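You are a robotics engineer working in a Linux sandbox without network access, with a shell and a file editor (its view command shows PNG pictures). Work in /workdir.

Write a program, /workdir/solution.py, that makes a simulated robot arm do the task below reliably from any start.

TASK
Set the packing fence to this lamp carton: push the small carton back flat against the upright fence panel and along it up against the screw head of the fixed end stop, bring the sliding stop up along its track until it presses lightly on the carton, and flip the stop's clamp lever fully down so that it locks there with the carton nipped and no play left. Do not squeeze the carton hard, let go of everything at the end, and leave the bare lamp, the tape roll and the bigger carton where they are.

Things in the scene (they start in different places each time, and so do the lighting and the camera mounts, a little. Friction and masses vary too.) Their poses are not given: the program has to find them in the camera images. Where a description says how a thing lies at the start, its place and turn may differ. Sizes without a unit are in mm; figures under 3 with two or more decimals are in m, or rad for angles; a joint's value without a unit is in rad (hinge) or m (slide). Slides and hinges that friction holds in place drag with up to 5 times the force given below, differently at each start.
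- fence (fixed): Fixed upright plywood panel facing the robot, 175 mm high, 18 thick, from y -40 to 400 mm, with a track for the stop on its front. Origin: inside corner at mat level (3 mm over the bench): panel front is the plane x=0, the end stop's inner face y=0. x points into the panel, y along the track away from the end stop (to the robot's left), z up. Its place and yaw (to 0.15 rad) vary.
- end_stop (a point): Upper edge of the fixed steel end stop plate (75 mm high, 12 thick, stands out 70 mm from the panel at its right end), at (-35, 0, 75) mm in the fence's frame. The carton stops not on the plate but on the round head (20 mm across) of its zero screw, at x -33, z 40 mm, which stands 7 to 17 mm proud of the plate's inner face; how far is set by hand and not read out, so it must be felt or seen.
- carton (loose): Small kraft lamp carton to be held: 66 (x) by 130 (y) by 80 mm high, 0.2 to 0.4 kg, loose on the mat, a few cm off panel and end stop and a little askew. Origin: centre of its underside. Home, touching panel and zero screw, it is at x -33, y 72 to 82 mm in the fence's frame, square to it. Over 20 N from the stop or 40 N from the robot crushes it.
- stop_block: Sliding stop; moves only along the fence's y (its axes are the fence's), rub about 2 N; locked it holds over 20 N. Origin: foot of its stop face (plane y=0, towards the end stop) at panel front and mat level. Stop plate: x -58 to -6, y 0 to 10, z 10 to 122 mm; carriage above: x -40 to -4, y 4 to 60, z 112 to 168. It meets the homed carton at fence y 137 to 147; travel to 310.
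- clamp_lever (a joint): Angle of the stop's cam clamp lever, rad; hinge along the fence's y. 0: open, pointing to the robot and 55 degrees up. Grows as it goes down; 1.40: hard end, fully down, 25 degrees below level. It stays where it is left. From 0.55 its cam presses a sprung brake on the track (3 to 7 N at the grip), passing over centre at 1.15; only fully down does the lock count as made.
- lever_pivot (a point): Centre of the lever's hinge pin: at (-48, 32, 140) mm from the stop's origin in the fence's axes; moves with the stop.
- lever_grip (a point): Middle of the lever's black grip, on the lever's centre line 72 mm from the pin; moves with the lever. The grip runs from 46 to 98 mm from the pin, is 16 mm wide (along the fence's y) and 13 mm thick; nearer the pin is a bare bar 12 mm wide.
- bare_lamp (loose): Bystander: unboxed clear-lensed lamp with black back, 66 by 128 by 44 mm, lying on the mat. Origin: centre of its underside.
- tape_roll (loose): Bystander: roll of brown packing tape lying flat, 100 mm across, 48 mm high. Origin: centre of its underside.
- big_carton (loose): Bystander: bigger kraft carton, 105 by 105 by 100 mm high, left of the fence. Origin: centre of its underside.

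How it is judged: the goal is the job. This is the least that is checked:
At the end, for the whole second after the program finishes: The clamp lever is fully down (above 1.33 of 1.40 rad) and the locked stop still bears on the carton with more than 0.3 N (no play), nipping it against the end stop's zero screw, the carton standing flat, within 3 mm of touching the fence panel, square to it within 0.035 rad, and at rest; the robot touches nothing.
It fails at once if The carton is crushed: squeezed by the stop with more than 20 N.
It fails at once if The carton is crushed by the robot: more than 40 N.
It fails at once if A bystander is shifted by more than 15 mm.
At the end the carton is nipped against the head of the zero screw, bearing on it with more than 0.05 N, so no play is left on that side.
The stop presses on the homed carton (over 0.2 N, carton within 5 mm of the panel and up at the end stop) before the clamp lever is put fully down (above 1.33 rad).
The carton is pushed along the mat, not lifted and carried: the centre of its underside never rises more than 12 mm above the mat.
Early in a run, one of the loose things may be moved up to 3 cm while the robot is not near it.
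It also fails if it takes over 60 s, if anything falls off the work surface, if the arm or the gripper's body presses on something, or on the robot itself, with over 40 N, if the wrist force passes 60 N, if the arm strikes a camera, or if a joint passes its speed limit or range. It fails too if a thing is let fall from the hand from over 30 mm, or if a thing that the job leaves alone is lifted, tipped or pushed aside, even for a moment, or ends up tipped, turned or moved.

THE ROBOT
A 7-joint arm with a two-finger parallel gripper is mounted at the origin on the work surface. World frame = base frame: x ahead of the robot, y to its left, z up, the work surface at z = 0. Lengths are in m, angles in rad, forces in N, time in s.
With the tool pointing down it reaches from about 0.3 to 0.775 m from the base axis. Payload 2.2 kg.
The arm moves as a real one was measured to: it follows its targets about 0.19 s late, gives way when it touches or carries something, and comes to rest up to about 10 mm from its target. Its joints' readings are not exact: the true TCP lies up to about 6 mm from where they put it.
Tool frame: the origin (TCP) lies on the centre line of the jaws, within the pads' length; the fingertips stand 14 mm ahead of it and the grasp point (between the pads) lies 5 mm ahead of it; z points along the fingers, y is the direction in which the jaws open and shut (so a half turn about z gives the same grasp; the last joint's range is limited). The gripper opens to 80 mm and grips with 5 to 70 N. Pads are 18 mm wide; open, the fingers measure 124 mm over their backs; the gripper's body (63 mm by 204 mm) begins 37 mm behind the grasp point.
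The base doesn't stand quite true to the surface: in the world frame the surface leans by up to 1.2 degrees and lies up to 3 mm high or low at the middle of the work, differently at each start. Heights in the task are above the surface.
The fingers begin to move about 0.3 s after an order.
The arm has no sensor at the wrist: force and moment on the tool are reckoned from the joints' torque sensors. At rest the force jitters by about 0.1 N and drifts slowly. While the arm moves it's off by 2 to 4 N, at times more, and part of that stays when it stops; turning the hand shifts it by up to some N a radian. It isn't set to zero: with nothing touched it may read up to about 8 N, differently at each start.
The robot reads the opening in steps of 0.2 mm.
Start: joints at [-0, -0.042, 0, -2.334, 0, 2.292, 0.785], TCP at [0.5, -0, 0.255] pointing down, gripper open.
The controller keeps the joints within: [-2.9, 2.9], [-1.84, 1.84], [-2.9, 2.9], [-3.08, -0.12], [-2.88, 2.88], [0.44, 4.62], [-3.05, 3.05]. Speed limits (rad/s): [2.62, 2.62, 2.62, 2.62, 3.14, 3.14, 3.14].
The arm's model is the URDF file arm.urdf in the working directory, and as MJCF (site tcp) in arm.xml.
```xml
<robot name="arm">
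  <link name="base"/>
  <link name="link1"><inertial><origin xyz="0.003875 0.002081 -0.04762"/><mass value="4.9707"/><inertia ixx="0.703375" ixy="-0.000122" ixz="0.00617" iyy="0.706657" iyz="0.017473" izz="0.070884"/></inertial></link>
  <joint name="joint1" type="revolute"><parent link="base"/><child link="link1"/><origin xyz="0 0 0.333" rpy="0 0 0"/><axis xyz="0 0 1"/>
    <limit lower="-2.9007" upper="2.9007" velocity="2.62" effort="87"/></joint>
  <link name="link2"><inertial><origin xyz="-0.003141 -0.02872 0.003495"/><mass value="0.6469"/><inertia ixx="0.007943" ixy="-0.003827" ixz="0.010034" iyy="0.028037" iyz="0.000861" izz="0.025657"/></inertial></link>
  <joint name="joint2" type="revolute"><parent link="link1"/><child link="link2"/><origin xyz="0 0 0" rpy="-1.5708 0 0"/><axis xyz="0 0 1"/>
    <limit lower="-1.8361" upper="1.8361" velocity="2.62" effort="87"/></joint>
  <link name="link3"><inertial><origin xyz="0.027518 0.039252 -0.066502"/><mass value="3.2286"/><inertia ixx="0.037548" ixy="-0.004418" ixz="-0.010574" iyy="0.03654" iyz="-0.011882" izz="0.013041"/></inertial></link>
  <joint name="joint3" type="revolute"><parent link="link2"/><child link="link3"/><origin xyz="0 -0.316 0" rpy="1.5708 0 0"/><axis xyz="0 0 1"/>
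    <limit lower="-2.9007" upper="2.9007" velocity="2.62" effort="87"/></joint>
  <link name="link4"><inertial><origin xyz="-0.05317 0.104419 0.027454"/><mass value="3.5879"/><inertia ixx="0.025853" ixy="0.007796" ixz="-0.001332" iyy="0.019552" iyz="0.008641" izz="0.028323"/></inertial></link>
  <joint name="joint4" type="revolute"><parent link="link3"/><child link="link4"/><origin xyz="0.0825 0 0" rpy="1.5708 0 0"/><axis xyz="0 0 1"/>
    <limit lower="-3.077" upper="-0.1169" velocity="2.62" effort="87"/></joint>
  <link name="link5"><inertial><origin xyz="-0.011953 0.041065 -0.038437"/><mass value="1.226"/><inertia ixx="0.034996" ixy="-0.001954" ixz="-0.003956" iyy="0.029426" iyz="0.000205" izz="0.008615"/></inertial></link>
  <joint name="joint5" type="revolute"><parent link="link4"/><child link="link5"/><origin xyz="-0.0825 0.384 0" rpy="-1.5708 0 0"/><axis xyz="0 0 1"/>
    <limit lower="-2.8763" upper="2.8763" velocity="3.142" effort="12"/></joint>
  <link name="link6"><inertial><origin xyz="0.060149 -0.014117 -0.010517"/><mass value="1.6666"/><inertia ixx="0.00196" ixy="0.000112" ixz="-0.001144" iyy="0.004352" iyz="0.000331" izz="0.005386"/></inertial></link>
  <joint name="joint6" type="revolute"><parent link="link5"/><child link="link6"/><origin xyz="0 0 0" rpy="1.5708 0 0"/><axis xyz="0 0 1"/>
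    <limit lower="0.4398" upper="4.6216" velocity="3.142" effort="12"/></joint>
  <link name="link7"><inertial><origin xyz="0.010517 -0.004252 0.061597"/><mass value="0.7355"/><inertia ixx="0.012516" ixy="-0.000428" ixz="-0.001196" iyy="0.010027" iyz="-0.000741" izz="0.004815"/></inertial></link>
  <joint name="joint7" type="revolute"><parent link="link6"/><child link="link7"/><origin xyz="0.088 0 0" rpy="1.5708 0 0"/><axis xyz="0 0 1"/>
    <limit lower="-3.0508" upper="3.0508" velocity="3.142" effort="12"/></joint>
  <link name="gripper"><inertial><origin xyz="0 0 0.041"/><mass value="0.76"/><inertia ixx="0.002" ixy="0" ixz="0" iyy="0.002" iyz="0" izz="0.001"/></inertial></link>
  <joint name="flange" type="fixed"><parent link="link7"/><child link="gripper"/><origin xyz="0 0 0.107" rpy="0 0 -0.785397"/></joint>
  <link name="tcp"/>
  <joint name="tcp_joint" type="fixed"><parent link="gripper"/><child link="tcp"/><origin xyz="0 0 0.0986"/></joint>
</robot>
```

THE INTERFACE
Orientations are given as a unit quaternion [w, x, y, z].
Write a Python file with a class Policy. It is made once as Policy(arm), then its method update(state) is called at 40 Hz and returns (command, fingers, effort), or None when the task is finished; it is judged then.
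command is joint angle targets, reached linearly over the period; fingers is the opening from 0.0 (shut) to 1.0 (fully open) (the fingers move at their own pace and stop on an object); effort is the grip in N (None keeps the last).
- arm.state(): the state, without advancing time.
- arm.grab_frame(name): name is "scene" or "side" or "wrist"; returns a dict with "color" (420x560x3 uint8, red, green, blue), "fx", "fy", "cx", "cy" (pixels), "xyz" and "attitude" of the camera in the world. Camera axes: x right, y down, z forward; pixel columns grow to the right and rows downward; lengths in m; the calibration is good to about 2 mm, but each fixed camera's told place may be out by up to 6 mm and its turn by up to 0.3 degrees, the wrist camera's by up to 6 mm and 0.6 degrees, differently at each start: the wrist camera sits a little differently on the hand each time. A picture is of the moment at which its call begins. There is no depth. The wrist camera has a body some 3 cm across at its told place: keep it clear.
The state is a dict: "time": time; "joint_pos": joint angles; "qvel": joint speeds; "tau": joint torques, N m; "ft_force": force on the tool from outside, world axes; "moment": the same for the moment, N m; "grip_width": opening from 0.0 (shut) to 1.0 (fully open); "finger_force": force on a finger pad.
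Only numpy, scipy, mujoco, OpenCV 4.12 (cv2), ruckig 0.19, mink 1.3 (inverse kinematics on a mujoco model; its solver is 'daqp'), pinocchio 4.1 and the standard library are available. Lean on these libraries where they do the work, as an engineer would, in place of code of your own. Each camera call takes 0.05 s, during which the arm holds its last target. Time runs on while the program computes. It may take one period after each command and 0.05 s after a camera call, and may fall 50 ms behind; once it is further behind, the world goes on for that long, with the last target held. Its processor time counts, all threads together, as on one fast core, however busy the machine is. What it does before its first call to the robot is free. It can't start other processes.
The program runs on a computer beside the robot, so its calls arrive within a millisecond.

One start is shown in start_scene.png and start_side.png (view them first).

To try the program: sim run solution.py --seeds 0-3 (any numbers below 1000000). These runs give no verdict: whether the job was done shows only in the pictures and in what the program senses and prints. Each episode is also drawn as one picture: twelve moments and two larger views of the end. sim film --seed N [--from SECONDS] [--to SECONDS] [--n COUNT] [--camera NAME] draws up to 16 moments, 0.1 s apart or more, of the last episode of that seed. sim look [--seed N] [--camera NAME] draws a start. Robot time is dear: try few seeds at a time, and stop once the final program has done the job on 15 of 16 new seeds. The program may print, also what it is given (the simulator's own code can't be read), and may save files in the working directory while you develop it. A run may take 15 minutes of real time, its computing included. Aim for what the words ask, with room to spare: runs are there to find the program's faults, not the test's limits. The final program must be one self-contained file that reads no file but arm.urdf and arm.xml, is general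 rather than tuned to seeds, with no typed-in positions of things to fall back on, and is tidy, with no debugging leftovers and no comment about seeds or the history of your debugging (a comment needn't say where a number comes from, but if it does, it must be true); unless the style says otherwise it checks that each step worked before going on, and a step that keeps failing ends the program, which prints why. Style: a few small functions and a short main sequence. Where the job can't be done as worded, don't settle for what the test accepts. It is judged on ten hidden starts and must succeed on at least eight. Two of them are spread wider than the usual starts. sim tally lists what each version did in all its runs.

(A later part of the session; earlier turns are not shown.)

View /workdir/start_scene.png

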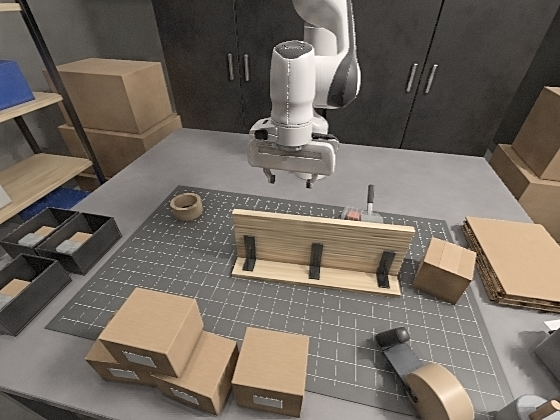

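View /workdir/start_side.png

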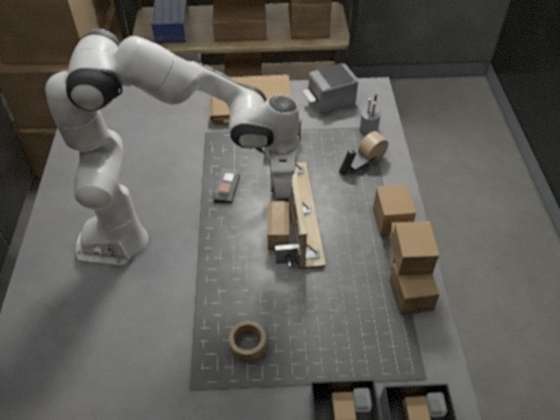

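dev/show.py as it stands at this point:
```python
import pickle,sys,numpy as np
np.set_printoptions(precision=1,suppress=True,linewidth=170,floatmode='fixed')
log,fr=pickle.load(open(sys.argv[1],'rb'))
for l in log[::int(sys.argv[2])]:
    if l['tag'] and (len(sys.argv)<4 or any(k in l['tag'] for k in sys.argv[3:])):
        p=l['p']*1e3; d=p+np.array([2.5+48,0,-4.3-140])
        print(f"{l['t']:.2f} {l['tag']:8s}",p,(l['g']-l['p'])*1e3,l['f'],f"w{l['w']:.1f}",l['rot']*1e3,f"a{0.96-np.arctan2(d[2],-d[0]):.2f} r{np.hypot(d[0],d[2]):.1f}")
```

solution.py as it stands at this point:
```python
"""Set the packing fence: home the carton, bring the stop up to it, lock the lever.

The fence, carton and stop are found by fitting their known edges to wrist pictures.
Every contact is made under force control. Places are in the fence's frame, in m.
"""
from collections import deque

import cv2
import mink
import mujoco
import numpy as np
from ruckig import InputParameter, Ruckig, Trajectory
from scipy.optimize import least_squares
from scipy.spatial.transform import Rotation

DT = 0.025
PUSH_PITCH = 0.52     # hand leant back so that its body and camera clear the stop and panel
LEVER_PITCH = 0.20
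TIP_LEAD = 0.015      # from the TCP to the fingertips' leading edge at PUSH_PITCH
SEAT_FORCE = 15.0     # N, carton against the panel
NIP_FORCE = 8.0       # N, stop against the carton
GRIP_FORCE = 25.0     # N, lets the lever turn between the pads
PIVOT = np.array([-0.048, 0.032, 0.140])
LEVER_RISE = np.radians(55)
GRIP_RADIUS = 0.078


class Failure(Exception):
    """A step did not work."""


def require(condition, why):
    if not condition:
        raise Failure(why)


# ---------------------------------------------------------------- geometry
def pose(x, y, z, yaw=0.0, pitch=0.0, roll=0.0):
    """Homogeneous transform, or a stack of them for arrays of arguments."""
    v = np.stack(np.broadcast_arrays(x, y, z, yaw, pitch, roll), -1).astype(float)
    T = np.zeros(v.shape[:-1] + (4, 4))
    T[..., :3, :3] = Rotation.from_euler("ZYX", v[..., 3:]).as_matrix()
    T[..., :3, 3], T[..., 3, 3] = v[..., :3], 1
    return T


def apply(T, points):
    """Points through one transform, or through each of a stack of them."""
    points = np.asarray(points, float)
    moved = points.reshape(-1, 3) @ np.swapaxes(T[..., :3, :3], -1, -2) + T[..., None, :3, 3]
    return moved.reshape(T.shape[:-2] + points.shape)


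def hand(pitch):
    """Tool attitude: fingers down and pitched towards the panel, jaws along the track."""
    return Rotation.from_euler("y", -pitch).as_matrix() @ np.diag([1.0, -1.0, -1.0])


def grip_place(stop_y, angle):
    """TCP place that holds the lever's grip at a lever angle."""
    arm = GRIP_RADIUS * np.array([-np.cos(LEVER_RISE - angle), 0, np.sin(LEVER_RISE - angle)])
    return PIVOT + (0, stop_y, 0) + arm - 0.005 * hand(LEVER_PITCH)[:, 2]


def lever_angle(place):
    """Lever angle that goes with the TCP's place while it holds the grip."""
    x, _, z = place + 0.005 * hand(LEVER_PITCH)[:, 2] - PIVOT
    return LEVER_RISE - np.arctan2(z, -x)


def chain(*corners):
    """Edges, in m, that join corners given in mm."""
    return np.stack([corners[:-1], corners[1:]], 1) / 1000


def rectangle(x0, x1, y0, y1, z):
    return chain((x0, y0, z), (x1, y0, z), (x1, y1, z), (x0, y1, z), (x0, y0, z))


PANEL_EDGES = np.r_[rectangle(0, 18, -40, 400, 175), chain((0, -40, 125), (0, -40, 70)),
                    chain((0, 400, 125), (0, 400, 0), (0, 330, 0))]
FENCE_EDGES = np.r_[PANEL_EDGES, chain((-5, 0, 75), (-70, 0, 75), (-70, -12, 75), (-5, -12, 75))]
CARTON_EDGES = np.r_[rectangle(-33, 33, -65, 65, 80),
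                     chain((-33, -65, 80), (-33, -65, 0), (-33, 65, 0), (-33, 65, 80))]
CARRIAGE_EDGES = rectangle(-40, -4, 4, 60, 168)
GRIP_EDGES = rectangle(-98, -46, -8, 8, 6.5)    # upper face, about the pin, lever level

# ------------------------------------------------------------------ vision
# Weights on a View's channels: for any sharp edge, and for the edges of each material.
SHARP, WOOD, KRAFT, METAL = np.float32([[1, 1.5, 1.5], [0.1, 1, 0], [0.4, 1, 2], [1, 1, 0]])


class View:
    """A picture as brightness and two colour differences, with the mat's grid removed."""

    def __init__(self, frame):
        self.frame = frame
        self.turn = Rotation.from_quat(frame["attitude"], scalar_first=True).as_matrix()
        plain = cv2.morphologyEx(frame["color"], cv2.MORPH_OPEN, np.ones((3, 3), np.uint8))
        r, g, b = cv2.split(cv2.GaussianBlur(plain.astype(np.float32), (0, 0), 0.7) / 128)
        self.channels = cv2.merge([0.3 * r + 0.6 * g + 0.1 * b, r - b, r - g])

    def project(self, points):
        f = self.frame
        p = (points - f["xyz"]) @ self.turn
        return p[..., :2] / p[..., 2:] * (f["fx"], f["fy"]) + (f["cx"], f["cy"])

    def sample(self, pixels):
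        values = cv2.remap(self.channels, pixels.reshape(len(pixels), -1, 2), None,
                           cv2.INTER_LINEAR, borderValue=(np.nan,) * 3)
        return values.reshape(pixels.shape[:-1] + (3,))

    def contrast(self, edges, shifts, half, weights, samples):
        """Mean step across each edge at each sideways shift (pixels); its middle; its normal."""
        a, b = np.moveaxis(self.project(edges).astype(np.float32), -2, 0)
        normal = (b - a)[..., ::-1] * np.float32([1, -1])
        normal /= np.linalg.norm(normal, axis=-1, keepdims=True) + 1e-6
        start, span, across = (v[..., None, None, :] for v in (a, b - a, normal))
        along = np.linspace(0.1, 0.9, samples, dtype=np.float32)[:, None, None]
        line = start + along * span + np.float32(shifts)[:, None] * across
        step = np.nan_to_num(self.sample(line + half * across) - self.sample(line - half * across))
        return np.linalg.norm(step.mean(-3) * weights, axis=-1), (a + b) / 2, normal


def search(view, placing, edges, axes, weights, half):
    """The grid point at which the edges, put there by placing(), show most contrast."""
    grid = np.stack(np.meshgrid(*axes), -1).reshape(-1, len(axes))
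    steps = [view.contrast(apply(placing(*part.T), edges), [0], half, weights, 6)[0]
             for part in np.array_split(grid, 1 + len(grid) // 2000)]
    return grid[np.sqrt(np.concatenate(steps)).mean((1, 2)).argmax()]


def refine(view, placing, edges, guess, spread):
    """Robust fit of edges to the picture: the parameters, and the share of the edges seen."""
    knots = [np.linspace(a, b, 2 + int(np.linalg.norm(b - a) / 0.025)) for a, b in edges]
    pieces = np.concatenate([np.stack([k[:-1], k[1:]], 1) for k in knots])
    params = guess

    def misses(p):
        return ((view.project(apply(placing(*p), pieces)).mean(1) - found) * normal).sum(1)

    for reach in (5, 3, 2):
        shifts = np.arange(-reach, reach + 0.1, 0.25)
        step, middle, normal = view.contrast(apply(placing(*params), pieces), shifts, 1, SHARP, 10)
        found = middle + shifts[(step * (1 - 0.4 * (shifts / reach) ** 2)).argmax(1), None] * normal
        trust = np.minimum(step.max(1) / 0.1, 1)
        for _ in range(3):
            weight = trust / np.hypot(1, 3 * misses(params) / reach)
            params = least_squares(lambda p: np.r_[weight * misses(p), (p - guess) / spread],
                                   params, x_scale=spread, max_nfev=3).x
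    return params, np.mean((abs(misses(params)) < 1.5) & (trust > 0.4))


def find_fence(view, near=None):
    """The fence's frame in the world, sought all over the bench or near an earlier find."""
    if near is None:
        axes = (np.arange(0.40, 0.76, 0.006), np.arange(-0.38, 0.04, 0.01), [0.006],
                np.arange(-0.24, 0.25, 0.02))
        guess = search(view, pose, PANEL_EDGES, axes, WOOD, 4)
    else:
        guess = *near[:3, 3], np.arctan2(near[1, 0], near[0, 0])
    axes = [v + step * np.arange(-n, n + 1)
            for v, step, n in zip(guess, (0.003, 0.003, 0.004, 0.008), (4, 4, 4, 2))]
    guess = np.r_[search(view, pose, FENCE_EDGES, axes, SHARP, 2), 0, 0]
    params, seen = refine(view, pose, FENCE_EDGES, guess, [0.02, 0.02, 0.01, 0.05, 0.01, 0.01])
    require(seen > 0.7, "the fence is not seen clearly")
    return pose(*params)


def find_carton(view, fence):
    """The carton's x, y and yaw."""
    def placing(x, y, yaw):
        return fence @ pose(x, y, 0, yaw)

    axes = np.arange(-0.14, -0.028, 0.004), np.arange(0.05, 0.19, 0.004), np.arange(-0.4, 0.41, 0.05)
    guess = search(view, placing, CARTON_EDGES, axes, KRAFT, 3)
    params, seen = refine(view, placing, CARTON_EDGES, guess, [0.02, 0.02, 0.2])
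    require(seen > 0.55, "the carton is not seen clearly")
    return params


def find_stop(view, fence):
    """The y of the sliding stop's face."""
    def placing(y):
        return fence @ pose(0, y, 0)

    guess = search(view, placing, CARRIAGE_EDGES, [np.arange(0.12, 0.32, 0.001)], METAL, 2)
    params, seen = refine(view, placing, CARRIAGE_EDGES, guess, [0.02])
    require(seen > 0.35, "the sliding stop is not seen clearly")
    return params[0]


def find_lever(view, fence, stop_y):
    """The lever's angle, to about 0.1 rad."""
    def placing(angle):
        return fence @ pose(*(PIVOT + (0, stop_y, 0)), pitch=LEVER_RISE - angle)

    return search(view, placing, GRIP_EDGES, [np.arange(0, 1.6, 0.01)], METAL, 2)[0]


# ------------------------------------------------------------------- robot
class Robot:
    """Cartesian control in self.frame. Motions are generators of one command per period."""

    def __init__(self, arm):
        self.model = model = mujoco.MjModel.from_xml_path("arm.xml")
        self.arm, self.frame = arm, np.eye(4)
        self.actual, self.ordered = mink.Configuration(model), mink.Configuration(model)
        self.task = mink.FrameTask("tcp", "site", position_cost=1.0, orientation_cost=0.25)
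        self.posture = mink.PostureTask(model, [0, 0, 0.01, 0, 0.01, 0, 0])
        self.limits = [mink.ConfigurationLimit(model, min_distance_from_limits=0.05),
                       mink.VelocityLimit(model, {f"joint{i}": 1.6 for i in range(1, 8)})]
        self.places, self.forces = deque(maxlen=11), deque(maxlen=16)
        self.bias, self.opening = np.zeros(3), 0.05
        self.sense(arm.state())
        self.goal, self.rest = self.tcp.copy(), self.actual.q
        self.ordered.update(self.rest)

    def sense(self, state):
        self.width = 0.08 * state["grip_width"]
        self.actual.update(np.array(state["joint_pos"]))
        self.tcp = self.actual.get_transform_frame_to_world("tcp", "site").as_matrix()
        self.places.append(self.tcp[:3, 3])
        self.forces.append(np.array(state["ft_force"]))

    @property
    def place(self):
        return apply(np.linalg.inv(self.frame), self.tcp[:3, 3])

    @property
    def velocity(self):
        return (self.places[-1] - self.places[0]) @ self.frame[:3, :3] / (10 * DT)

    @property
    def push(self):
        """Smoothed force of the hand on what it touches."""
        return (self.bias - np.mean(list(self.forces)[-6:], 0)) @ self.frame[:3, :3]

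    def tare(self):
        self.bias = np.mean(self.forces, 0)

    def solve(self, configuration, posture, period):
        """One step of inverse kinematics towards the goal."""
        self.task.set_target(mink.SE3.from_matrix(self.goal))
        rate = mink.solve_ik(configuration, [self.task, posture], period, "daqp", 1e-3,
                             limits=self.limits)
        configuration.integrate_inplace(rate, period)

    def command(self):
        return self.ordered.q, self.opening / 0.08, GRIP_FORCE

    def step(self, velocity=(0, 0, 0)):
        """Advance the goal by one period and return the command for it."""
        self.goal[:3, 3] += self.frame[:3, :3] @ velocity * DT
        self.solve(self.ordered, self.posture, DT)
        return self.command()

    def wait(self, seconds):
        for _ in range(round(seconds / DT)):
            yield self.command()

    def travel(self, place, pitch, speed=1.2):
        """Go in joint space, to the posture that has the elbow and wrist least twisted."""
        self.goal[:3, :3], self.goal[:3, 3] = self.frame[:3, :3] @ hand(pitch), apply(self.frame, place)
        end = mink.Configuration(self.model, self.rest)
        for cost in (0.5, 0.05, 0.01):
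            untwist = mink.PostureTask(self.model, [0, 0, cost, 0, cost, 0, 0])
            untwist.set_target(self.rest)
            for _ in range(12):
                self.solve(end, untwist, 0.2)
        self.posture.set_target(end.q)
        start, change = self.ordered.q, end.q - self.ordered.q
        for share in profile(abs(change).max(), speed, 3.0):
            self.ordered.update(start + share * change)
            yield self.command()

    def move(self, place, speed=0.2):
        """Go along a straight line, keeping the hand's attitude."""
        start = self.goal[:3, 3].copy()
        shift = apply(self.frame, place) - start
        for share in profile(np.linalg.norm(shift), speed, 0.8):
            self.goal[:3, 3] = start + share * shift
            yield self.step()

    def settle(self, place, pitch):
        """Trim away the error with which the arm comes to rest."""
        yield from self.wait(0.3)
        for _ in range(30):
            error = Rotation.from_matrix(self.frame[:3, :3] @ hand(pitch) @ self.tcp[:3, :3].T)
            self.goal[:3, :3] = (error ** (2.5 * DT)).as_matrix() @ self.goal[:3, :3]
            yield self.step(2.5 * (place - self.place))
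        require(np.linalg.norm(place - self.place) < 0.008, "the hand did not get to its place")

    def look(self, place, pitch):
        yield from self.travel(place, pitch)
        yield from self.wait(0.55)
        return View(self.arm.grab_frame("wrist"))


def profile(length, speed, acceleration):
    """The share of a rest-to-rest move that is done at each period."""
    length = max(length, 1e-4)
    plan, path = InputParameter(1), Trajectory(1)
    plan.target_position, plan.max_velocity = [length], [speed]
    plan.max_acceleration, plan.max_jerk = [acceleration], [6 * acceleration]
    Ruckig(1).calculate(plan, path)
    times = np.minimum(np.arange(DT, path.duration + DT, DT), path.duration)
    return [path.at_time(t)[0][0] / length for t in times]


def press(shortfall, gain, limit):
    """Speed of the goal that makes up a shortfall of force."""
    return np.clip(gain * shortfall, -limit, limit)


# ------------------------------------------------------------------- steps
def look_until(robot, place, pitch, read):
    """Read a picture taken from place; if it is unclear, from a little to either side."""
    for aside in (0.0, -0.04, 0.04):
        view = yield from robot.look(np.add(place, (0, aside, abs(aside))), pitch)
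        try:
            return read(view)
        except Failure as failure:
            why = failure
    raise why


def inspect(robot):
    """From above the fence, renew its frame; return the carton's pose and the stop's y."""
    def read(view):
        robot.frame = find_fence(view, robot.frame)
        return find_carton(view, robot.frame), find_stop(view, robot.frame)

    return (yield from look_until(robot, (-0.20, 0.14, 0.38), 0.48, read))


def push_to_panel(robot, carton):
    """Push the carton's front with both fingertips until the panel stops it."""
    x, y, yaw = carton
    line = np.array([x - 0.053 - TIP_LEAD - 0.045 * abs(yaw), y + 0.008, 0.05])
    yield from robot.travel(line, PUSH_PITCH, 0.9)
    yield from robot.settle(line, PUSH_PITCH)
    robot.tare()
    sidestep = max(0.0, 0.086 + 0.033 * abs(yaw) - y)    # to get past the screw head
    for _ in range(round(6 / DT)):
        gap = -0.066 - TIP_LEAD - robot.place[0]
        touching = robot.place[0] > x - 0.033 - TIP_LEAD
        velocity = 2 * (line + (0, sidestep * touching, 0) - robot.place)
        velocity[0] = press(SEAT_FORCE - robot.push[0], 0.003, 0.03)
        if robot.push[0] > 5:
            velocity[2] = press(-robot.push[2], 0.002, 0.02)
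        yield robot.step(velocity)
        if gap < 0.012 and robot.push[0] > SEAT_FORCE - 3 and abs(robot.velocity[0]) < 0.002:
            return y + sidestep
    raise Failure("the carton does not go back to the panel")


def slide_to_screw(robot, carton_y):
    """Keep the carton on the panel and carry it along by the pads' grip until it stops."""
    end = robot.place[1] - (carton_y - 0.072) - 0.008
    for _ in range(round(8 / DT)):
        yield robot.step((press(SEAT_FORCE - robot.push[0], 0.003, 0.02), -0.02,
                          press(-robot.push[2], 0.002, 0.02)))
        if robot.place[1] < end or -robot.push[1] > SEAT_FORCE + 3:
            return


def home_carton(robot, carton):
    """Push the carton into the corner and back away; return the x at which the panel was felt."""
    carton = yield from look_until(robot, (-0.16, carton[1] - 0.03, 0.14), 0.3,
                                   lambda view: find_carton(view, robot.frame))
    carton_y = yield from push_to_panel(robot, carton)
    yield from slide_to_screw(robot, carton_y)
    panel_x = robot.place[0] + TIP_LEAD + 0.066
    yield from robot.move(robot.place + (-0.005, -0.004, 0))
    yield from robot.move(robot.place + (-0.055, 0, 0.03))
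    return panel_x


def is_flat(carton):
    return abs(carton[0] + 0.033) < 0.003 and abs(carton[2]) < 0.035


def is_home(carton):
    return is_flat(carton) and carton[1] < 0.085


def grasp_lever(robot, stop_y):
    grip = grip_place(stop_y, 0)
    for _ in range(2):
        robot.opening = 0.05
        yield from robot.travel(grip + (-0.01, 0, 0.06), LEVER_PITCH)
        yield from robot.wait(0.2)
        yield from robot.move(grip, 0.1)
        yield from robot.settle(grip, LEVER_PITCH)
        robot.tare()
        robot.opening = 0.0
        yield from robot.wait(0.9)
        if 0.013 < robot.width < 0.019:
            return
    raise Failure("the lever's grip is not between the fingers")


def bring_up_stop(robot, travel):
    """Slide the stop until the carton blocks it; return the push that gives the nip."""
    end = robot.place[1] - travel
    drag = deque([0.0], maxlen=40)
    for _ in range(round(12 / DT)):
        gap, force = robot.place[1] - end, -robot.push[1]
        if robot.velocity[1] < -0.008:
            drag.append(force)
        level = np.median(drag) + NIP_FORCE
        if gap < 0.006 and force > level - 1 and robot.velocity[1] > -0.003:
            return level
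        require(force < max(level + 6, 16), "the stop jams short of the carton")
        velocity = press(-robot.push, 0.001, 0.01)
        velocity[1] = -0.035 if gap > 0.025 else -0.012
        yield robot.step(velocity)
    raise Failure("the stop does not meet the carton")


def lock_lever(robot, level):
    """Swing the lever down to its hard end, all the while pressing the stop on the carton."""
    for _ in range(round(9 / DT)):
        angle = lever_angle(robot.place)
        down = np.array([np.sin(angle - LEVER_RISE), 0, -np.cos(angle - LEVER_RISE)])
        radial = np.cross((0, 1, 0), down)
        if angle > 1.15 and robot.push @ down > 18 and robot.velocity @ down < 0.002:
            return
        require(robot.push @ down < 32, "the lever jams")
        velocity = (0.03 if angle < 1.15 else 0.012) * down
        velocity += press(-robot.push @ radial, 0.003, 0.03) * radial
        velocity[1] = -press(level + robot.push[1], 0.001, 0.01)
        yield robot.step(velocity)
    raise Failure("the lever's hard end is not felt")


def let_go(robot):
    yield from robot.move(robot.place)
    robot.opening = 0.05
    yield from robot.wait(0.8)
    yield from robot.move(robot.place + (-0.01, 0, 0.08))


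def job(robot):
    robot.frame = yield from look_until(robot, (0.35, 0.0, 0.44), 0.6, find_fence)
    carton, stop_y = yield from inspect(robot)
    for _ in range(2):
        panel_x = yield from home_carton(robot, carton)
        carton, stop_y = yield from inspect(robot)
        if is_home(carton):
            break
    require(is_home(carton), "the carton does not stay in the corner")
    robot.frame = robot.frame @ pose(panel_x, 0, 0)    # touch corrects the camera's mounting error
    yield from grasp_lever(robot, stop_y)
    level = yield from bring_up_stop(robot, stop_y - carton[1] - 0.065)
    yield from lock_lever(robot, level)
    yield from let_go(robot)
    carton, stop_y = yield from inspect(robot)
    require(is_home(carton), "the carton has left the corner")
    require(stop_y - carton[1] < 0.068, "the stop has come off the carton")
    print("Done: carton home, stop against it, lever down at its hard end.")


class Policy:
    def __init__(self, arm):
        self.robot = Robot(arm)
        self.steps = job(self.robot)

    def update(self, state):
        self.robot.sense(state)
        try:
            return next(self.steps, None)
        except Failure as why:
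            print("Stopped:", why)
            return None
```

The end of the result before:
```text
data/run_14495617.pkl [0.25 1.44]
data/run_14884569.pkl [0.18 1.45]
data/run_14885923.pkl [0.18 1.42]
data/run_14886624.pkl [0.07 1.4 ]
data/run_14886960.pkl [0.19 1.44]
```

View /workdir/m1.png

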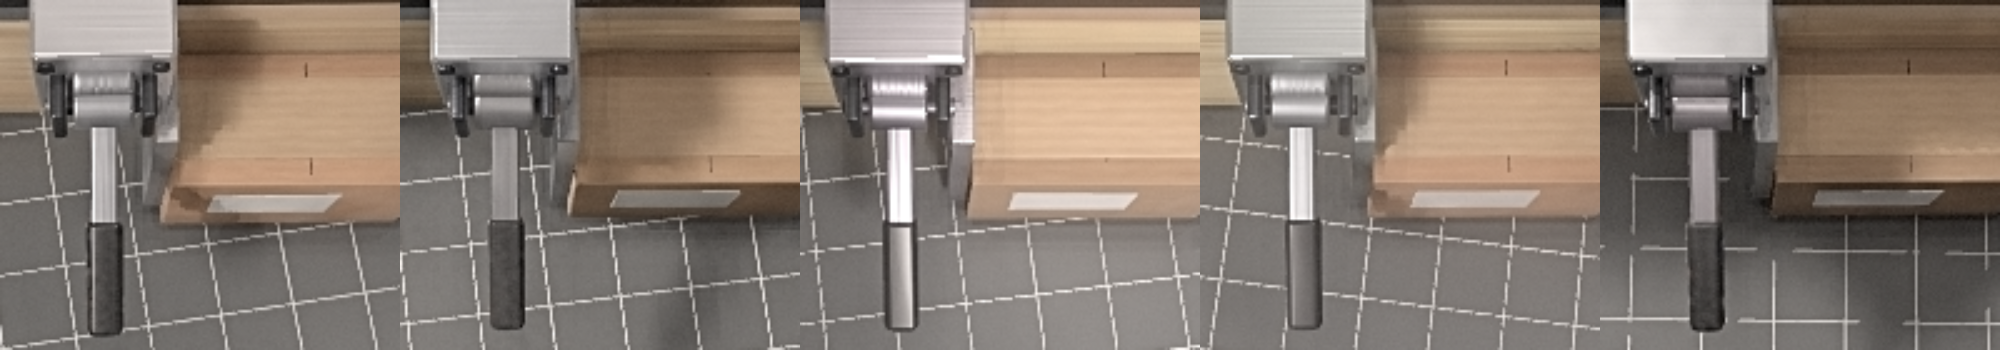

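```bash
cd /workdir; python3 - <<'EOF'
s=open('solution.py').read()
s=s.replace('''return the carton's pose and the stop's y."""''','''return carton pose, stop y and lever angle."""''')
s=s.replace('''        return find_carton(view, robot.frame), find_stop(view, robot.frame)
''','''        stop_y = find_stop(view, robot.frame)
        return find_carton(view, robot.frame), stop_y, find_lever(view, robot.frame, stop_y)
''')
s=s.replace("    carton, stop_y = yield from inspect(robot)\n    for","    carton, _, _ = yield from inspect(robot)\n    for")
s=s.replace("        carton, stop_y = yield from inspect","        carton, stop_y, _ = yield from inspect")
s=s.replace("    carton, stop_y = yield from inspect(robot)\n    require","    carton, stop_y, lever = yield from inspect(robot)\n    require(lever > 1.3, \"the lever has not stayed down\")\n    require")
s=s.replace('''def is_flat(carton):
    return abs(carton[0] + 0.033) < 0.003 and abs(carton[2]) < 0.035


def is_home(carton):
    return is_flat(carton) and carton[1] < 0.085
''','''def is_home(carton):
    x, y, yaw = carton
    return abs(x + 0.033) < 0.003 and y < 0.085 and abs(yaw) < 0.035
''')
s=s.replace('''"""The lever's angle, to about 0.1 rad."""''','''"""The lever's angle; only rough while the lever points at the camera."""''')
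open('solution.py','w').write(s)
EOF
cat > dev/probe.py <<'EOF'

def job(robot):
    robot.frame = yield from look_until(robot, (0.35, 0.0, 0.44), 0.6, find_fence)
    carton, stop_y, _ = yield from inspect(robot)
    line=np.array([carton[0]-.075,carton[1],.05])
    yield from robot.look((-0.16, carton[1] - 0.03, 0.14), 0.3)
    yield from robot.travel(line,PUSH_PITCH); yield from robot.settle(line,PUSH_PITCH); robot.tare()
    while robot.place[0]<-.090:
        v=2*(line-robot.place); v[0]=.015; yield robot.step(v)
    yield from robot.move(robot.place+(-.05,0,.02))
    carton, stop_y, _ = yield from inspect(robot)
    yield from grasp_lever(robot, stop_y)
    level = yield from bring_up_stop(robot, stop_y - 0.147)
    yield from lock_lever(robot, level)
    yield from let_go(robot)
    carton, stop_y, lever = yield from inspect(robot)
    line=np.array([-.115,.052,.05])
    yield from robot.look((-0.16, .03, 0.14), 0.3)
    yield from robot.travel(line,PUSH_PITCH); yield from robot.settle(line,PUSH_PITCH); robot.tare()
    yield from probe(robot,line)
    yield from robot.move(robot.place+(-.05,-.01,.02))
    yield from robot.look((-0.16, .03, 0.14), 0.3)
    yield from inspect(robot)
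def probe(robot,line):
    for i in range(280):
        v=2*(line-robot.place); v[0]=.012; v[2]=press(-robot.push[2],.002,.02) if robot.push[0]>4 else v[2]
        yield robot.step(v)
        if robot.push[0]>20: return
EOF
cat solution.py dev/tail.py dev/probe.py > dev/try_probe.py; sim run dev/try_probe.py --seeds 1;  python3 dev/show.py $(ls -t data/run_*|head -1) 8 bring lock probe
```

```text
seed 1: ran (50.58 s, 0.88 s of it while the program computed)
  peaks (forces smoothed over 0.04 s; joint_speed as a share of its limit): {'wrist_N': 23.96, 'joint_speed': 0.47}
  printed:
      fit [ 0.639  -0.0846  0.0068  0.1637 -0.004  -0.0039] 1.0
      fit [ 0.6391 -0.0845  0.0064  0.1637  0.0001 -0.0012] 0.96
      fit [0.2538] 1.0
      fit [-0.0585  0.1095  0.0687] 1.0
      fit [ 0.6392 -0.0849  0.0063  0.1635 -0.0022 -0.0015] 0.98
      fit [0.254] 1.0
      fit [-0.0397  0.1088  0.0066] 0.97
    grasp_lever None place [-0.0925  0.2859  0.2093] push [ 1.5  0.3 -2.3] w 0.0157 ang -0.017
    bring_up_stop 11.431086106843143 place [-0.0958  0.1716  0.209 ] push [  0.1 -10.5   0.3] w 0.0157 ang 0.019
    lock_lever None place [-0.1224  0.1727  0.1053] push [  9.6 -11.9 -15.3] w 0.0157 ang 1.454
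      fit [ 0.639  -0.085   0.0066  0.163  -0.0007 -0.0025] 0.98
      fit [0.1429] 0.8
      fit [-0.0398  0.0771 -0.0058] 1.0
      fit [ 0.6391 -0.0853  0.0065  0.1633  0.0006 -0.0023] 0.98
      fit [0.1435] 1.0
      fit [-0.0335  0.0766 -0.0087] 1.0
    data/run_15020280.pkl
seed 1 drawn, picture: /workdir/pics/film_16_1.png
1 run
18.39 bring_up_stop [-92.4 285.9 209.3] [-0.7 -4.4 -4.4] [ 1.5  0.3 -2.3] w15.7 [ -0.7 319.9  -2.0] a-0.04 r77.3
18.59 bring_up_stop [-92.4 285.7 209.2] [ -1.0 -11.2  -3.9] [ 2.0 -0.7 -2.6] w15.7 [ -0.6 319.9  -2.3] a-0.04 r77.3
18.79 bring_up_stop [-92.5 283.7 209.2] [ -1.5 -16.2  -3.2] [ 2.9 -1.3 -3.4] w15.7 [ -0.1 320.2  -6.0] a-0.04 r77.3
18.99 bring_up_stop [-92.7 277.7 209.2] [ -1.9 -17.2  -2.6] [ 2.9 -0.6 -3.3] w15.7 [ -1.8 320.8  -8.2] a-0.03 r77.4
19.19 bring_up_stop [-92.9 270.0 209.2] [ -2.3 -16.5  -2.0] [ 3.0 -1.3 -2.8] w15.7 [ -4.7 320.6  -8.4] a-0.03 r77.5
19.39 bring_up_stop [-93.1 262.4 209.2] [ -2.5 -15.9  -1.5] [ 1.1 -1.8 -1.4] w15.7 [ -7.5 320.2  -8.4] a-0.03 r77.6
19.59 bring_up_stop [-93.3 255.1 209.2] [ -2.7 -15.6  -1.2] [ 2.6 -1.1 -1.7] w15.7 [-10.4 320.0  -8.5] a-0.03 r77.7
19.79 bring_up_stop [-93.5 247.8 209.1] [ -3.1 -15.3  -0.9] [ 3.3 -1.5 -1.2] w15.7 [-12.3 319.9  -8.7] a-0.02 r77.8
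19.99 bring_up_stop [-93.7 240.7 209.1] [ -3.3 -15.2  -0.7] [ 1.7 -1.3 -1.2] w15.7 [-12.3 320.0  -8.7] a-0.02 r77.9
20.19 bring_up_stop [-93.9 233.5 209.1] [ -3.5 -15.0  -0.5] [ 1.9 -2.2 -0.7] w15.7 [-12.1 320.4  -8.7] a-0.02 r78.0
20.39 bring_up_stop [-94.1 226.4 209.1] [ -3.7 -14.9  -0.4] [ 1.3 -2.2  0.1] w15.7 [-11.8 320.6  -8.6] a-0.02 r78.1
20.59 bring_up_stop [-94.4 219.3 209.1] [ -3.7 -14.8  -0.2] [ 0.8 -0.9 -1.5] w15.7 [-11.6 320.9  -8.5] a-0.02 r78.2
20.79 bring_up_stop [-94.6 212.2 209.1] [ -3.8 -14.7   0.2] [ 2.2 -0.8 -2.2] w15.7 [-11.4 321.4  -8.5] a-0.01 r78.3
20.99 bring_up_stop [-94.7 205.2 209.1] [ -3.9 -14.7   0.3] [ 1.2 -1.8  0.0] w15.7 [-11.1 321.9  -8.3] a-0.01 r78.4
21.19 bring_up_stop [-94.9 199.6 209.1] [ -3.9 -12.0   0.4] [ 0.5 -1.4 -0.0] w15.7 [-10.2 322.0  -7.6] a-0.01 r78.5
21.39 bring_up_stop [-95.0 195.9 209.0] [ -3.9 -10.8   0.4] [ 1.0 -3.2 -0.6] w15.7 [-10.2 322.1  -7.6] a-0.01 r78.6
21.59 bring_up_stop [-95.1 193.3 209.0] [ -4.1 -10.6   0.6] [ 0.8 -3.1 -1.1] w15.7 [-10.2 322.2  -7.6] a-0.01 r78.6
21.79 bring_up_stop [-95.2 190.7 209.0] [ -4.2 -10.4   0.8] [ 0.8 -2.8 -0.6] w15.7 [-10.2 322.3  -7.7] a-0.01 r78.7
21.99 bring_up_stop [-95.3 188.1 209.0] [ -4.2 -10.2   0.9] [ 1.6 -2.8 -0.1] w15.7 [-10.2 322.5  -7.7] a-0.01 r78.7
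22.19 bring_up_stop [-95.3 185.5 209.0] [ -4.4 -10.0   0.9] [ 0.7 -2.7  0.2] w15.7 [-10.1 322.5  -7.7] a-0.00 r78.7
22.39 bring_up_stop [-95.4 183.0 209.0] [-4.4 -9.9  0.9] [ 0.5 -2.5 -0.6] w15.7 [-10.1 322.4  -7.7] a-0.00 r78.8
22.59 bring_up_stop [-95.5 180.6 209.0] [-4.5 -9.8  1.1] [ 0.8 -2.9 -1.0] w15.7 [-10.0 322.5  -7.7] a-0.00 r78.8
22.79 bring_up_stop [-95.6 178.1 209.0] [-4.6 -9.8  1.2] [ 0.2 -3.3 -0.3] w15.7 [ -9.9 322.6  -7.7] a-0.00 r78.9
22.99 bring_up_stop [-95.6 175.7 209.0] [-4.4 -9.7  1.3] [-0.3 -3.7 -0.7] w15.7 [ -9.8 322.7  -7.6] a-0.00 r78.9
23.19 bring_up_stop [-95.7 173.2 209.0] [-4.5 -9.7  1.5] [ 0.8 -4.1 -0.9] w15.7 [ -9.8 322.7  -7.6] a-0.00 r78.9
23.39 bring_up_stop [-95.7 172.3 209.0] [ -4.5 -11.2   1.6] [-0.2 -4.1 -0.2] w15.7 [ -8.8 322.7  -6.7] a-0.00 r79.0
23.59 bring_up_stop [-95.7 172.1 209.0] [ -4.4 -13.4   1.6] [-0.4 -5.3 -0.2] w15.7 [ -7.7 322.7  -5.7] a-0.00 r79.0
23.79 bring_up_stop [-95.8 172.0 209.0] [ -4.3 -15.7   1.6] [-0.6 -6.3  0.0] w15.7 [ -6.4 322.7  -4.7] a-0.00 r79.0
23.99 bring_up_stop [-95.7 171.9 209.0] [ -4.1 -18.0   1.6] [-0.9 -7.2  0.2] w15.7 [ -5.2 322.6  -3.7] a-0.00 r79.0
24.19 bring_up_stop [-95.8 171.8 209.0] [ -4.0 -20.2   1.5] [-0.4 -8.3  0.4] w15.7 [ -3.9 322.6  -2.7] a-0.00 r79.0
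24.39 bring_up_stop [-95.8 171.7 209.0] [ -3.9 -22.5   1.5] [-0.1 -9.6  0.1] w15.7 [ -2.7 322.6  -1.7] a-0.00 r79.0
24.59 lock_lever [-95.8 171.5 209.0] [ -6.3 -23.7  -0.3] [ -0.1 -10.8   0.4] w15.7 [ -1.5 322.5  -0.7] a-0.00 r79.0
24.79 lock_lever [-95.9 171.5 208.9] [-11.0 -23.6  -3.8] [ -0.6 -11.5  -1.0] w15.7 [ -0.7 319.9  -0.2] a0.00 r78.9
24.99 lock_lever [-96.6 171.5 208.4] [-15.3 -23.7  -6.6] [ -2.6 -11.0  -2.0] w15.7 [ -0.8 311.8   0.0] a0.01 r78.9
25.19 lock_lever [-97.7 171.5 207.5] [-18.7 -23.9  -9.7] [ -4.8 -11.1  -3.0] w15.7 [ -1.1 300.8   0.2] a0.03 r78.9
25.39 lock_lever [-98.9 171.6 206.6] [-22.2 -23.9 -12.6] [ -5.6 -11.7  -3.9] w15.7 [ -1.2 290.0   0.2] a0.05 r78.9
25.59 lock_lever [-101.8  171.7  204.2] [-23.5 -23.9 -14.5] [ -5.9 -11.4  -3.5] w15.7 [ -1.1 285.6  -0.1] a0.10 r78.8
25.79 lock_lever [-106.1  171.8  199.9] [-22.8 -24.1 -15.1] [ -6.5 -11.4  -4.2] w15.7 [ -1.1 285.4   0.2] a0.17 r78.7
25.99 lock_lever [-110.1  171.9  195.6] [-22.0 -24.2 -16.0] [ -6.4 -11.2  -3.1] w15.7 [ -1.1 284.1   0.6] a0.25 r78.6
26.19 lock_lever [-112.8  172.0  192.3] [-20.5 -24.6 -19.3] [ -7.8 -10.4  -0.6] w15.7 [ -1.3 278.8   0.9] a0.30 r78.7
26.39 lock_lever [-115.9  172.2  188.1] [-18.1 -24.8 -21.9] [ -7.4 -11.1  -2.6] w15.7 [ -1.2 278.3   1.3] a0.37 r78.7
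26.59 lock_lever [-119.2  172.3  182.6] [-16.2 -25.0 -22.6] [ -4.6 -10.7  -3.8] w15.7 [ -1.1 280.3   1.6] a0.45 r78.7
26.79 lock_lever [-122.1  172.4  176.8] [-15.1 -25.2 -22.6] [ -3.7 -10.8  -5.8] w15.7 [ -0.9 282.1   1.9] a0.53 r78.7
26.99 lock_lever [-124.6  172.5  171.0] [-14.1 -25.4 -22.6] [ -3.1 -11.3  -4.3] w15.7 [ -0.7 283.0   2.2] a0.61 r78.8
27.19 lock_lever [-126.4  172.6  166.0] [-13.4 -25.5 -23.5] [ -2.7 -10.5  -6.1] w15.7 [ -0.6 282.5   2.4] a0.68 r78.9
27.39 lock_lever [-127.8  172.7  161.0] [-12.8 -25.7 -24.5] [ -1.9 -11.8  -6.0] w15.7 [ -0.4 281.8   2.5] a0.75 r79.1
27.59 lock_lever [-129.0  172.7  155.5] [-12.4 -25.7 -25.0] [ -1.2 -11.3  -7.0] w15.7 [  0.2 281.5   2.4] a0.82 r79.2
27.79 lock_lever [-129.8  172.8  149.8] [-11.6 -25.7 -25.3] [ -1.6 -11.9  -8.4] w15.7 [  1.0 281.4   2.2] a0.89 r79.5
27.99 lock_lever [-130.2  172.9  143.8] [-10.3 -25.6 -25.3] [ -1.8 -12.5  -7.0] w15.7 [  2.1 281.8   1.9] a0.97 r79.7
28.19 lock_lever [-130.3  172.9  137.6] [ -8.5 -25.7 -25.1] [ -2.5 -11.0  -7.1] w15.7 [  3.5 281.3   1.5] a1.04 r80.1
28.39 lock_lever [-130.0  172.9  131.9] [ -5.7 -25.8 -25.0] [ -3.3 -10.1  -7.4] w15.7 [  4.8 278.4   1.0] a1.11 r80.4
28.59 lock_lever [-129.1  172.9  126.1] [ -3.7 -26.1 -22.4] [ -1.6 -10.6  -7.1] w15.7 [  6.6 280.6   0.5] a1.19 r80.7
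28.79 lock_lever [-128.0  172.9  121.0] [ -2.5 -26.2 -19.1] [ -1.1 -11.0  -5.7] w15.7 [  8.1 286.1   0.7] a1.25 r81.0
28.99 lock_lever [-127.1  172.9  117.7] [ -1.2 -26.1 -17.6] [ -0.9 -12.1  -5.2] w15.7 [  7.8 290.5   2.9] a1.29 r81.1
29.19 lock_lever [-126.3  172.8  115.0] [  0.6 -25.9 -16.5] [ -1.4 -12.6  -5.4] w15.7 [  7.3 294.0   5.2] a1.33 r81.2
29.39 lock_lever [-125.3  172.8  112.3] [  1.5 -25.7 -15.7] [  1.6 -11.7  -5.6] w15.7 [  6.8 297.6   7.2] a1.36 r81.4
29.59 lock_lever [-124.3  172.8  109.7] [  2.2 -25.7 -14.9] [  0.5 -11.5  -6.1] w15.7 [  6.5 300.2   8.8] a1.40 r81.5
29.79 lock_lever [-123.2  172.7  107.2] [  3.0 -25.8 -14.2] [  1.6 -10.7  -4.8] w15.7 [  6.2 302.1  10.3] a1.43 r81.6
29.99 lock_lever [-122.5  172.7  105.8] [  3.5 -25.9 -14.8] [  4.5 -11.0  -7.8] w15.7 [  5.9 303.6  11.5] a1.45 r81.7
30.19 lock_lever [-122.5  172.7  105.8] [  4.1 -25.9 -17.2] [  6.2 -11.2  -9.2] w15.7 [  5.4 303.6  12.3] a1.45 r81.7
30.39 lock_lever [-122.5  172.7  105.7] [  4.7 -25.9 -19.6] [  6.4 -11.7  -9.9] w15.7 [  5.0 303.6  12.3] a1.45 r81.7
30.59 lock_lever [-122.5  172.7  105.6] [  5.4 -25.8 -21.8] [  7.2 -12.1 -11.7] w15.7 [  4.7 303.2  12.2] a1.45 r81.7
30.79 lock_lever [-122.4  172.7  105.5] [  5.9 -25.7 -24.1] [  8.6 -12.3 -13.6] w15.7 [  4.4 302.9  12.0] a1.45 r81.8
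39.21 probe    [-115.8   52.0   49.8] [ 3.8  1.1 -3.4] [ 0.2 -0.8 -0.5] w50.0 [ 0.3  0.7 -0.1] a1.93 r114.9
39.41 probe    [-114.2   52.2   49.8] [ 4.5  0.8 -3.3] [ 0.5 -0.3  0.2] w50.0 [ 1.2 -1.4 -0.0] a1.94 r113.9
39.61 probe    [-111.7   51.9   50.4] [ 4.5  1.0 -4.0] [ 1.0 -0.5  0.0] w50.0 [ 1.3 -5.2 -0.3] a1.95 r112.1
39.81 probe    [-109.4   51.6   50.6] [ 4.6  1.5 -4.4] [ 1.2 -0.8  1.1] w50.0 [ 1.5 -8.5 -0.6] a1.97 r110.7
40.01 probe    [-107.2   51.3   50.6] [ 4.7  2.0 -4.6] [ 2.1 -0.2  0.8] w50.0 [  1.9 -11.4  -0.9] a1.99 r109.5
40.21 probe    [-105.0   51.1   50.5] [ 4.9  2.6 -4.8] [1.4 0.0 0.2] w50.0 [  2.6 -14.2  -1.2] a2.00 r108.5
40.41 probe    [-102.7   50.9   50.5] [ 5.1  3.2 -4.9] [ 2.3 -0.9  0.9] w50.0 [  3.3 -17.1  -1.5] a2.02 r107.4
40.61 probe    [-100.4   51.1   50.4] [ 5.1  3.4 -5.0] [ 0.9 -0.4  0.4] w50.0 [  3.8 -19.8  -1.4] a2.04 r106.3
40.81 probe    [-97.8  52.1  50.5] [ 4.9  2.6 -5.3] [ 0.7 -0.4  0.9] w50.0 [  4.6 -22.8  -0.6] a2.06 r105.0
41.01 probe    [-95.2  52.7  50.6] [ 4.7  1.8 -5.6] [-0.0  0.1  0.3] w50.0 [  5.3 -25.8  -0.1] a2.09 r103.8
41.21 probe    [-92.7  52.7  50.6] [ 4.6  1.4 -5.9] [0.5 0.4 0.3] w50.0 [  5.6 -28.9  -0.2] a2.11 r102.7
41.41 probe    [-90.2  52.6  50.6] [ 4.5  1.3 -6.1] [ 1.3 -0.5 -0.2] w50.0 [  5.8 -31.9  -0.3] a2.13 r101.8
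41.61 probe    [-88.9  52.5  50.2] [ 5.7  1.1 -5.9] [ 3.7 -1.2 -1.3] w50.0 [  6.5 -32.1  -0.8] a2.14 r101.6
41.81 probe    [-88.6  52.5  50.2] [ 7.8  0.9 -5.2] [ 5.3 -0.9 -2.7] w50.0 [  7.0 -30.7  -1.1] a2.15 r101.6
42.01 probe    [-88.0  52.4  50.2] [ 9.5  0.9 -4.0] [ 6.1 -1.1 -3.1] w50.0 [  7.3 -29.0  -1.3] a2.15 r101.3
42.21 probe    [-86.6  52.4  50.3] [10.5  0.8 -3.0] [ 5.9 -0.8 -2.6] w50.0 [  7.7 -26.7  -1.3] a2.16 r100.7
42.41 probe    [-84.0  52.3  50.7] [10.4  0.7 -3.0] [ 4.2 -0.7 -0.1] w50.0 [  8.1 -23.4  -0.9] a2.19 r99.4
42.61 probe    [-82.5  52.3  50.6] [11.2  0.6 -3.1] [ 5.7 -1.4  0.8] w50.0 [  8.8 -20.6  -1.0] a2.20 r99.0
42.81 probe    [-82.3  52.3  50.5] [13.4  0.4 -3.2] [ 7.7 -1.0  0.2] w50.0 [  9.2 -19.4  -1.2] a2.20 r99.0
43.01 probe    [-82.1  52.3  50.4] [15.7  0.3 -2.9] [10.5 -1.0 -1.4] w50.0 [  9.7 -18.5  -1.8] a2.21 r99.0
43.21 probe    [-82.0  52.3  50.4] [18.0  0.2 -1.8] [12.9 -1.6 -3.6] w50.0 [ 10.3 -17.8  -2.6] a2.21 r99.1
43.41 probe    [-81.9  52.3  50.4] [20.2  0.1  0.1] [15.3 -2.3 -5.3] w50.0 [ 11.0 -17.0  -3.5] a2.21 r99.0
43.61 probe    [-81.8  52.3  50.5] [22.5 -0.1  2.1] [15.3 -2.2 -5.0] w50.0 [ 11.5 -12.7  -3.9] a2.21 r98.9
43.81 probe    [-81.7  52.3  50.6] [24.8 -0.2  3.7] [15.8 -1.5 -4.0] w50.0 [12.1 -6.6 -4.0] a2.21 r98.7
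44.01 probe    [-81.6  52.3  50.8] [27.1 -0.3  5.4] [16.9 -1.2 -5.0] w50.0 [12.6 -1.2 -4.2] a2.21 r98.6
44.21 probe    [-81.5  52.3  50.9] [29.4 -0.4  7.4] [17.9 -1.5 -5.3] w50.0 [13.1  4.3 -4.2] a2.21 r98.4
44.41 probe    [-81.4  52.2  51.0] [31.7 -0.4  9.0] [18.9 -2.1 -3.9] w50.0 [13.6 10.1 -4.2] a2.21 r98.2
44.61 probe    [-81.3  52.2  51.1] [34.0 -0.5 10.4] [19.9 -2.0 -3.3] w50.0 [14.1 15.7 -4.3] a2.21 r98.1
```

```bash
cd /workdir; python3 - <<'EOF'
import pickle,numpy as np
np.set_printoptions(precision=1,suppress=True)
log,fr=pickle.load(open('data/run_15020280.pkl','rb'))
for l in log[::4]:
    if l['tag']=='' and l['t']<15 or 41<l['t']<43: print(round(l['t'],1),l['p']*1e3,(l['g']-l['p'])*1e3,l['f'])
EOF
```

```text
8.0 [-134.3  109.2   50.2] [ 3.1  1.8 -3.9] [-0.7  1.1 -0.4]
8.1 [-134.2  109.4   49.8] [ 4.4  1.5 -3.5] [-0.6  0.6 -0.9]
8.2 [-133.1  109.6   49.8] [ 4.8  1.3 -3.5] [-0.5 -0.2 -0.6]
8.3 [-131.6  109.6   50.2] [ 4.8  1.3 -3.8] [ 0.3  0.  -0.1]
8.4 [-130.   109.6   50.5] [ 4.7  1.3 -4.2] [0.7 0.2 0.3]
8.5 [-128.5  109.4   50.7] [ 4.7  1.4 -4.5] [ 1.  -0.5  0.4]
8.6 [-127.   109.3   50.8] [ 4.7  1.6 -4.8] [ 1.1 -0.5  0.3]
8.7 [-125.5  109.2   50.8] [ 4.7  1.7 -4.9] [ 1.2 -0.6  0.4]
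8.8 [-124.   109.1   50.7] [ 4.8  1.9 -5. ] [ 0.8 -0.9  0.3]
8.9 [-122.5  109.    50.7] [ 4.8  2.1 -5.1] [ 1.3 -0.7 -0.2]
9.0 [-121.1  109.    50.6] [ 4.8  2.2 -5.2] [ 1.1 -0.5  1. ]
9.1 [-119.6  108.9   50.6] [ 4.8  2.4 -5.3] [0.5 0.4 0.9]
9.2 [-118.1  108.8   50.6] [ 4.8  2.6 -5.4] [ 0.5  0.5 -0.1]
9.3 [-116.6  108.7   50.6] [ 4.9  2.8 -5.5] [ 0.6 -1.   0.3]
9.4 [-115.1  108.7   50.6] [ 4.9  3.  -5.6] [ 0.8 -0.8  0.5]
9.5 [-113.7  108.6   50.5] [ 4.9  3.2 -5.7] [ 0.3 -0.2  0.7]
9.6 [-112.2  108.6   50.5] [ 4.9  3.5 -5.8] [ 0.2 -0.7  0. ]
9.7 [-110.7  108.5   50.5] [ 5.   3.7 -5.9] [ 0.  -0.9 -0.4]
9.8 [-109.3  108.5   50.4] [ 5.1  3.9 -5.9] [ 1.3 -0.8 -0.4]
9.9 [-107.9  108.7   50.2] [ 5.2  3.9 -5.7] [ 2.2 -0.4  0.6]
10.0 [-107.   108.9   50.1] [ 5.8  3.8 -5.6] [2.7 0.1 0.9]
10.1 [-105.9  109.2   50.1] [ 6.2  3.5 -5.6] [1.9 0.3 0.3]
10.2 [-104.7  109.6   50.1] [ 6.4  3.2 -5.7] [1.  0.5 0.1]
10.3 [-103.2  109.9   50.1] [ 6.5  2.9 -5.7] [1.  0.5 0.7]
10.4 [-101.7  110.1   50.1] [ 6.5  2.5 -5.7] [1.  0.1 0.1]
10.5 [-100.3  110.2   50. ] [ 6.6  2.3 -5.6] [ 0.7 -0.7 -0.4]
10.6 [-98.9 110.1  50. ] [ 6.7  2.3 -5.6] [ 0.8 -0.9  0.2]
10.7 [-97.5 109.9  50. ] [ 6.8  2.3 -5.6] [ 0.9 -0.3  0.5]
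10.8 [-96.  109.8  50. ] [ 6.8  2.4 -5.6] [0.6 0.  0.1]
10.9 [-94.6 109.6  50. ] [ 6.8  2.5 -5.6] [ 0.2 -0.5  0.3]
11.0 [-93.1 109.5  50. ] [ 6.8  2.6 -5.6] [ 0.4 -0.8  0.8]
11.1 [-91.6 109.4  49.9] [ 6.8  2.6 -5.5] [ 0.6 -0.9  1.2]
11.2 [-90.1 109.4  50. ] [ 6.8  2.7 -5.5] [ 1.2 -0.   0.9]
41.0 [-95.2  52.7  50.6] [ 4.7  1.8 -5.6] [-0.   0.1  0.3]
41.1 [-93.9  52.8  50.6] [ 4.7  1.5 -5.8] [0.2 0.2 0.5]
41.2 [-92.7  52.7  50.6] [ 4.6  1.4 -5.9] [0.5 0.4 0.3]
41.3 [-91.4  52.7  50.6] [ 4.6  1.3 -6. ] [ 0.7 -0.2 -0.2]
41.4 [-90.2  52.6  50.6] [ 4.5  1.3 -6.1] [ 1.3 -0.5 -0.2]
41.5 [-89.2  52.6  50.4] [ 4.7  1.2 -6. ] [ 2.9 -0.5 -0.7]
41.6 [-88.9  52.5  50.2] [ 5.7  1.1 -5.9] [ 3.7 -1.2 -1.3]
41.7 [-88.8  52.5  50.2] [ 6.7  1.  -5.7] [ 4.5 -1.2 -1.7]
41.8 [-88.6  52.5  50.2] [ 7.8  0.9 -5.2] [ 5.3 -0.9 -2.7]
41.9 [-88.4  52.5  50.1] [ 8.7  0.9 -4.6] [ 6.  -0.5 -3.1]
42.0 [-88.   52.4  50.2] [ 9.5  0.9 -4. ] [ 6.1 -1.1 -3.1]
42.1 [-87.5  52.4  50.2] [10.2  0.8 -3.5] [ 5.9 -1.4 -3. ]
42.2 [-86.6  52.4  50.3] [10.5  0.8 -3. ] [ 5.9 -0.8 -2.6]
42.3 [-85.4  52.3  50.5] [10.6  0.7 -2.8] [ 5.7 -0.6 -1.4]
42.4 [-84.   52.3  50.7] [10.4  0.7 -3. ] [ 4.2 -0.7 -0.1]
42.5 [-82.6  52.3  50.8] [10.1  0.6 -3.1] [ 4.3 -1.1  0.7]
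42.6 [-82.5  52.3  50.6] [11.2  0.6 -3.1] [ 5.7 -1.4  0.8]
42.7 [-82.4  52.3  50.6] [12.3  0.5 -3.2] [ 6.5 -1.4  0.5]
42.8 [-82.3  52.3  50.5] [13.4  0.4 -3.2] [ 7.7 -1.   0.2]
42.9 [-82.2  52.3  50.5] [14.5  0.4 -3.1] [ 9.3 -0.7 -0.4]
```

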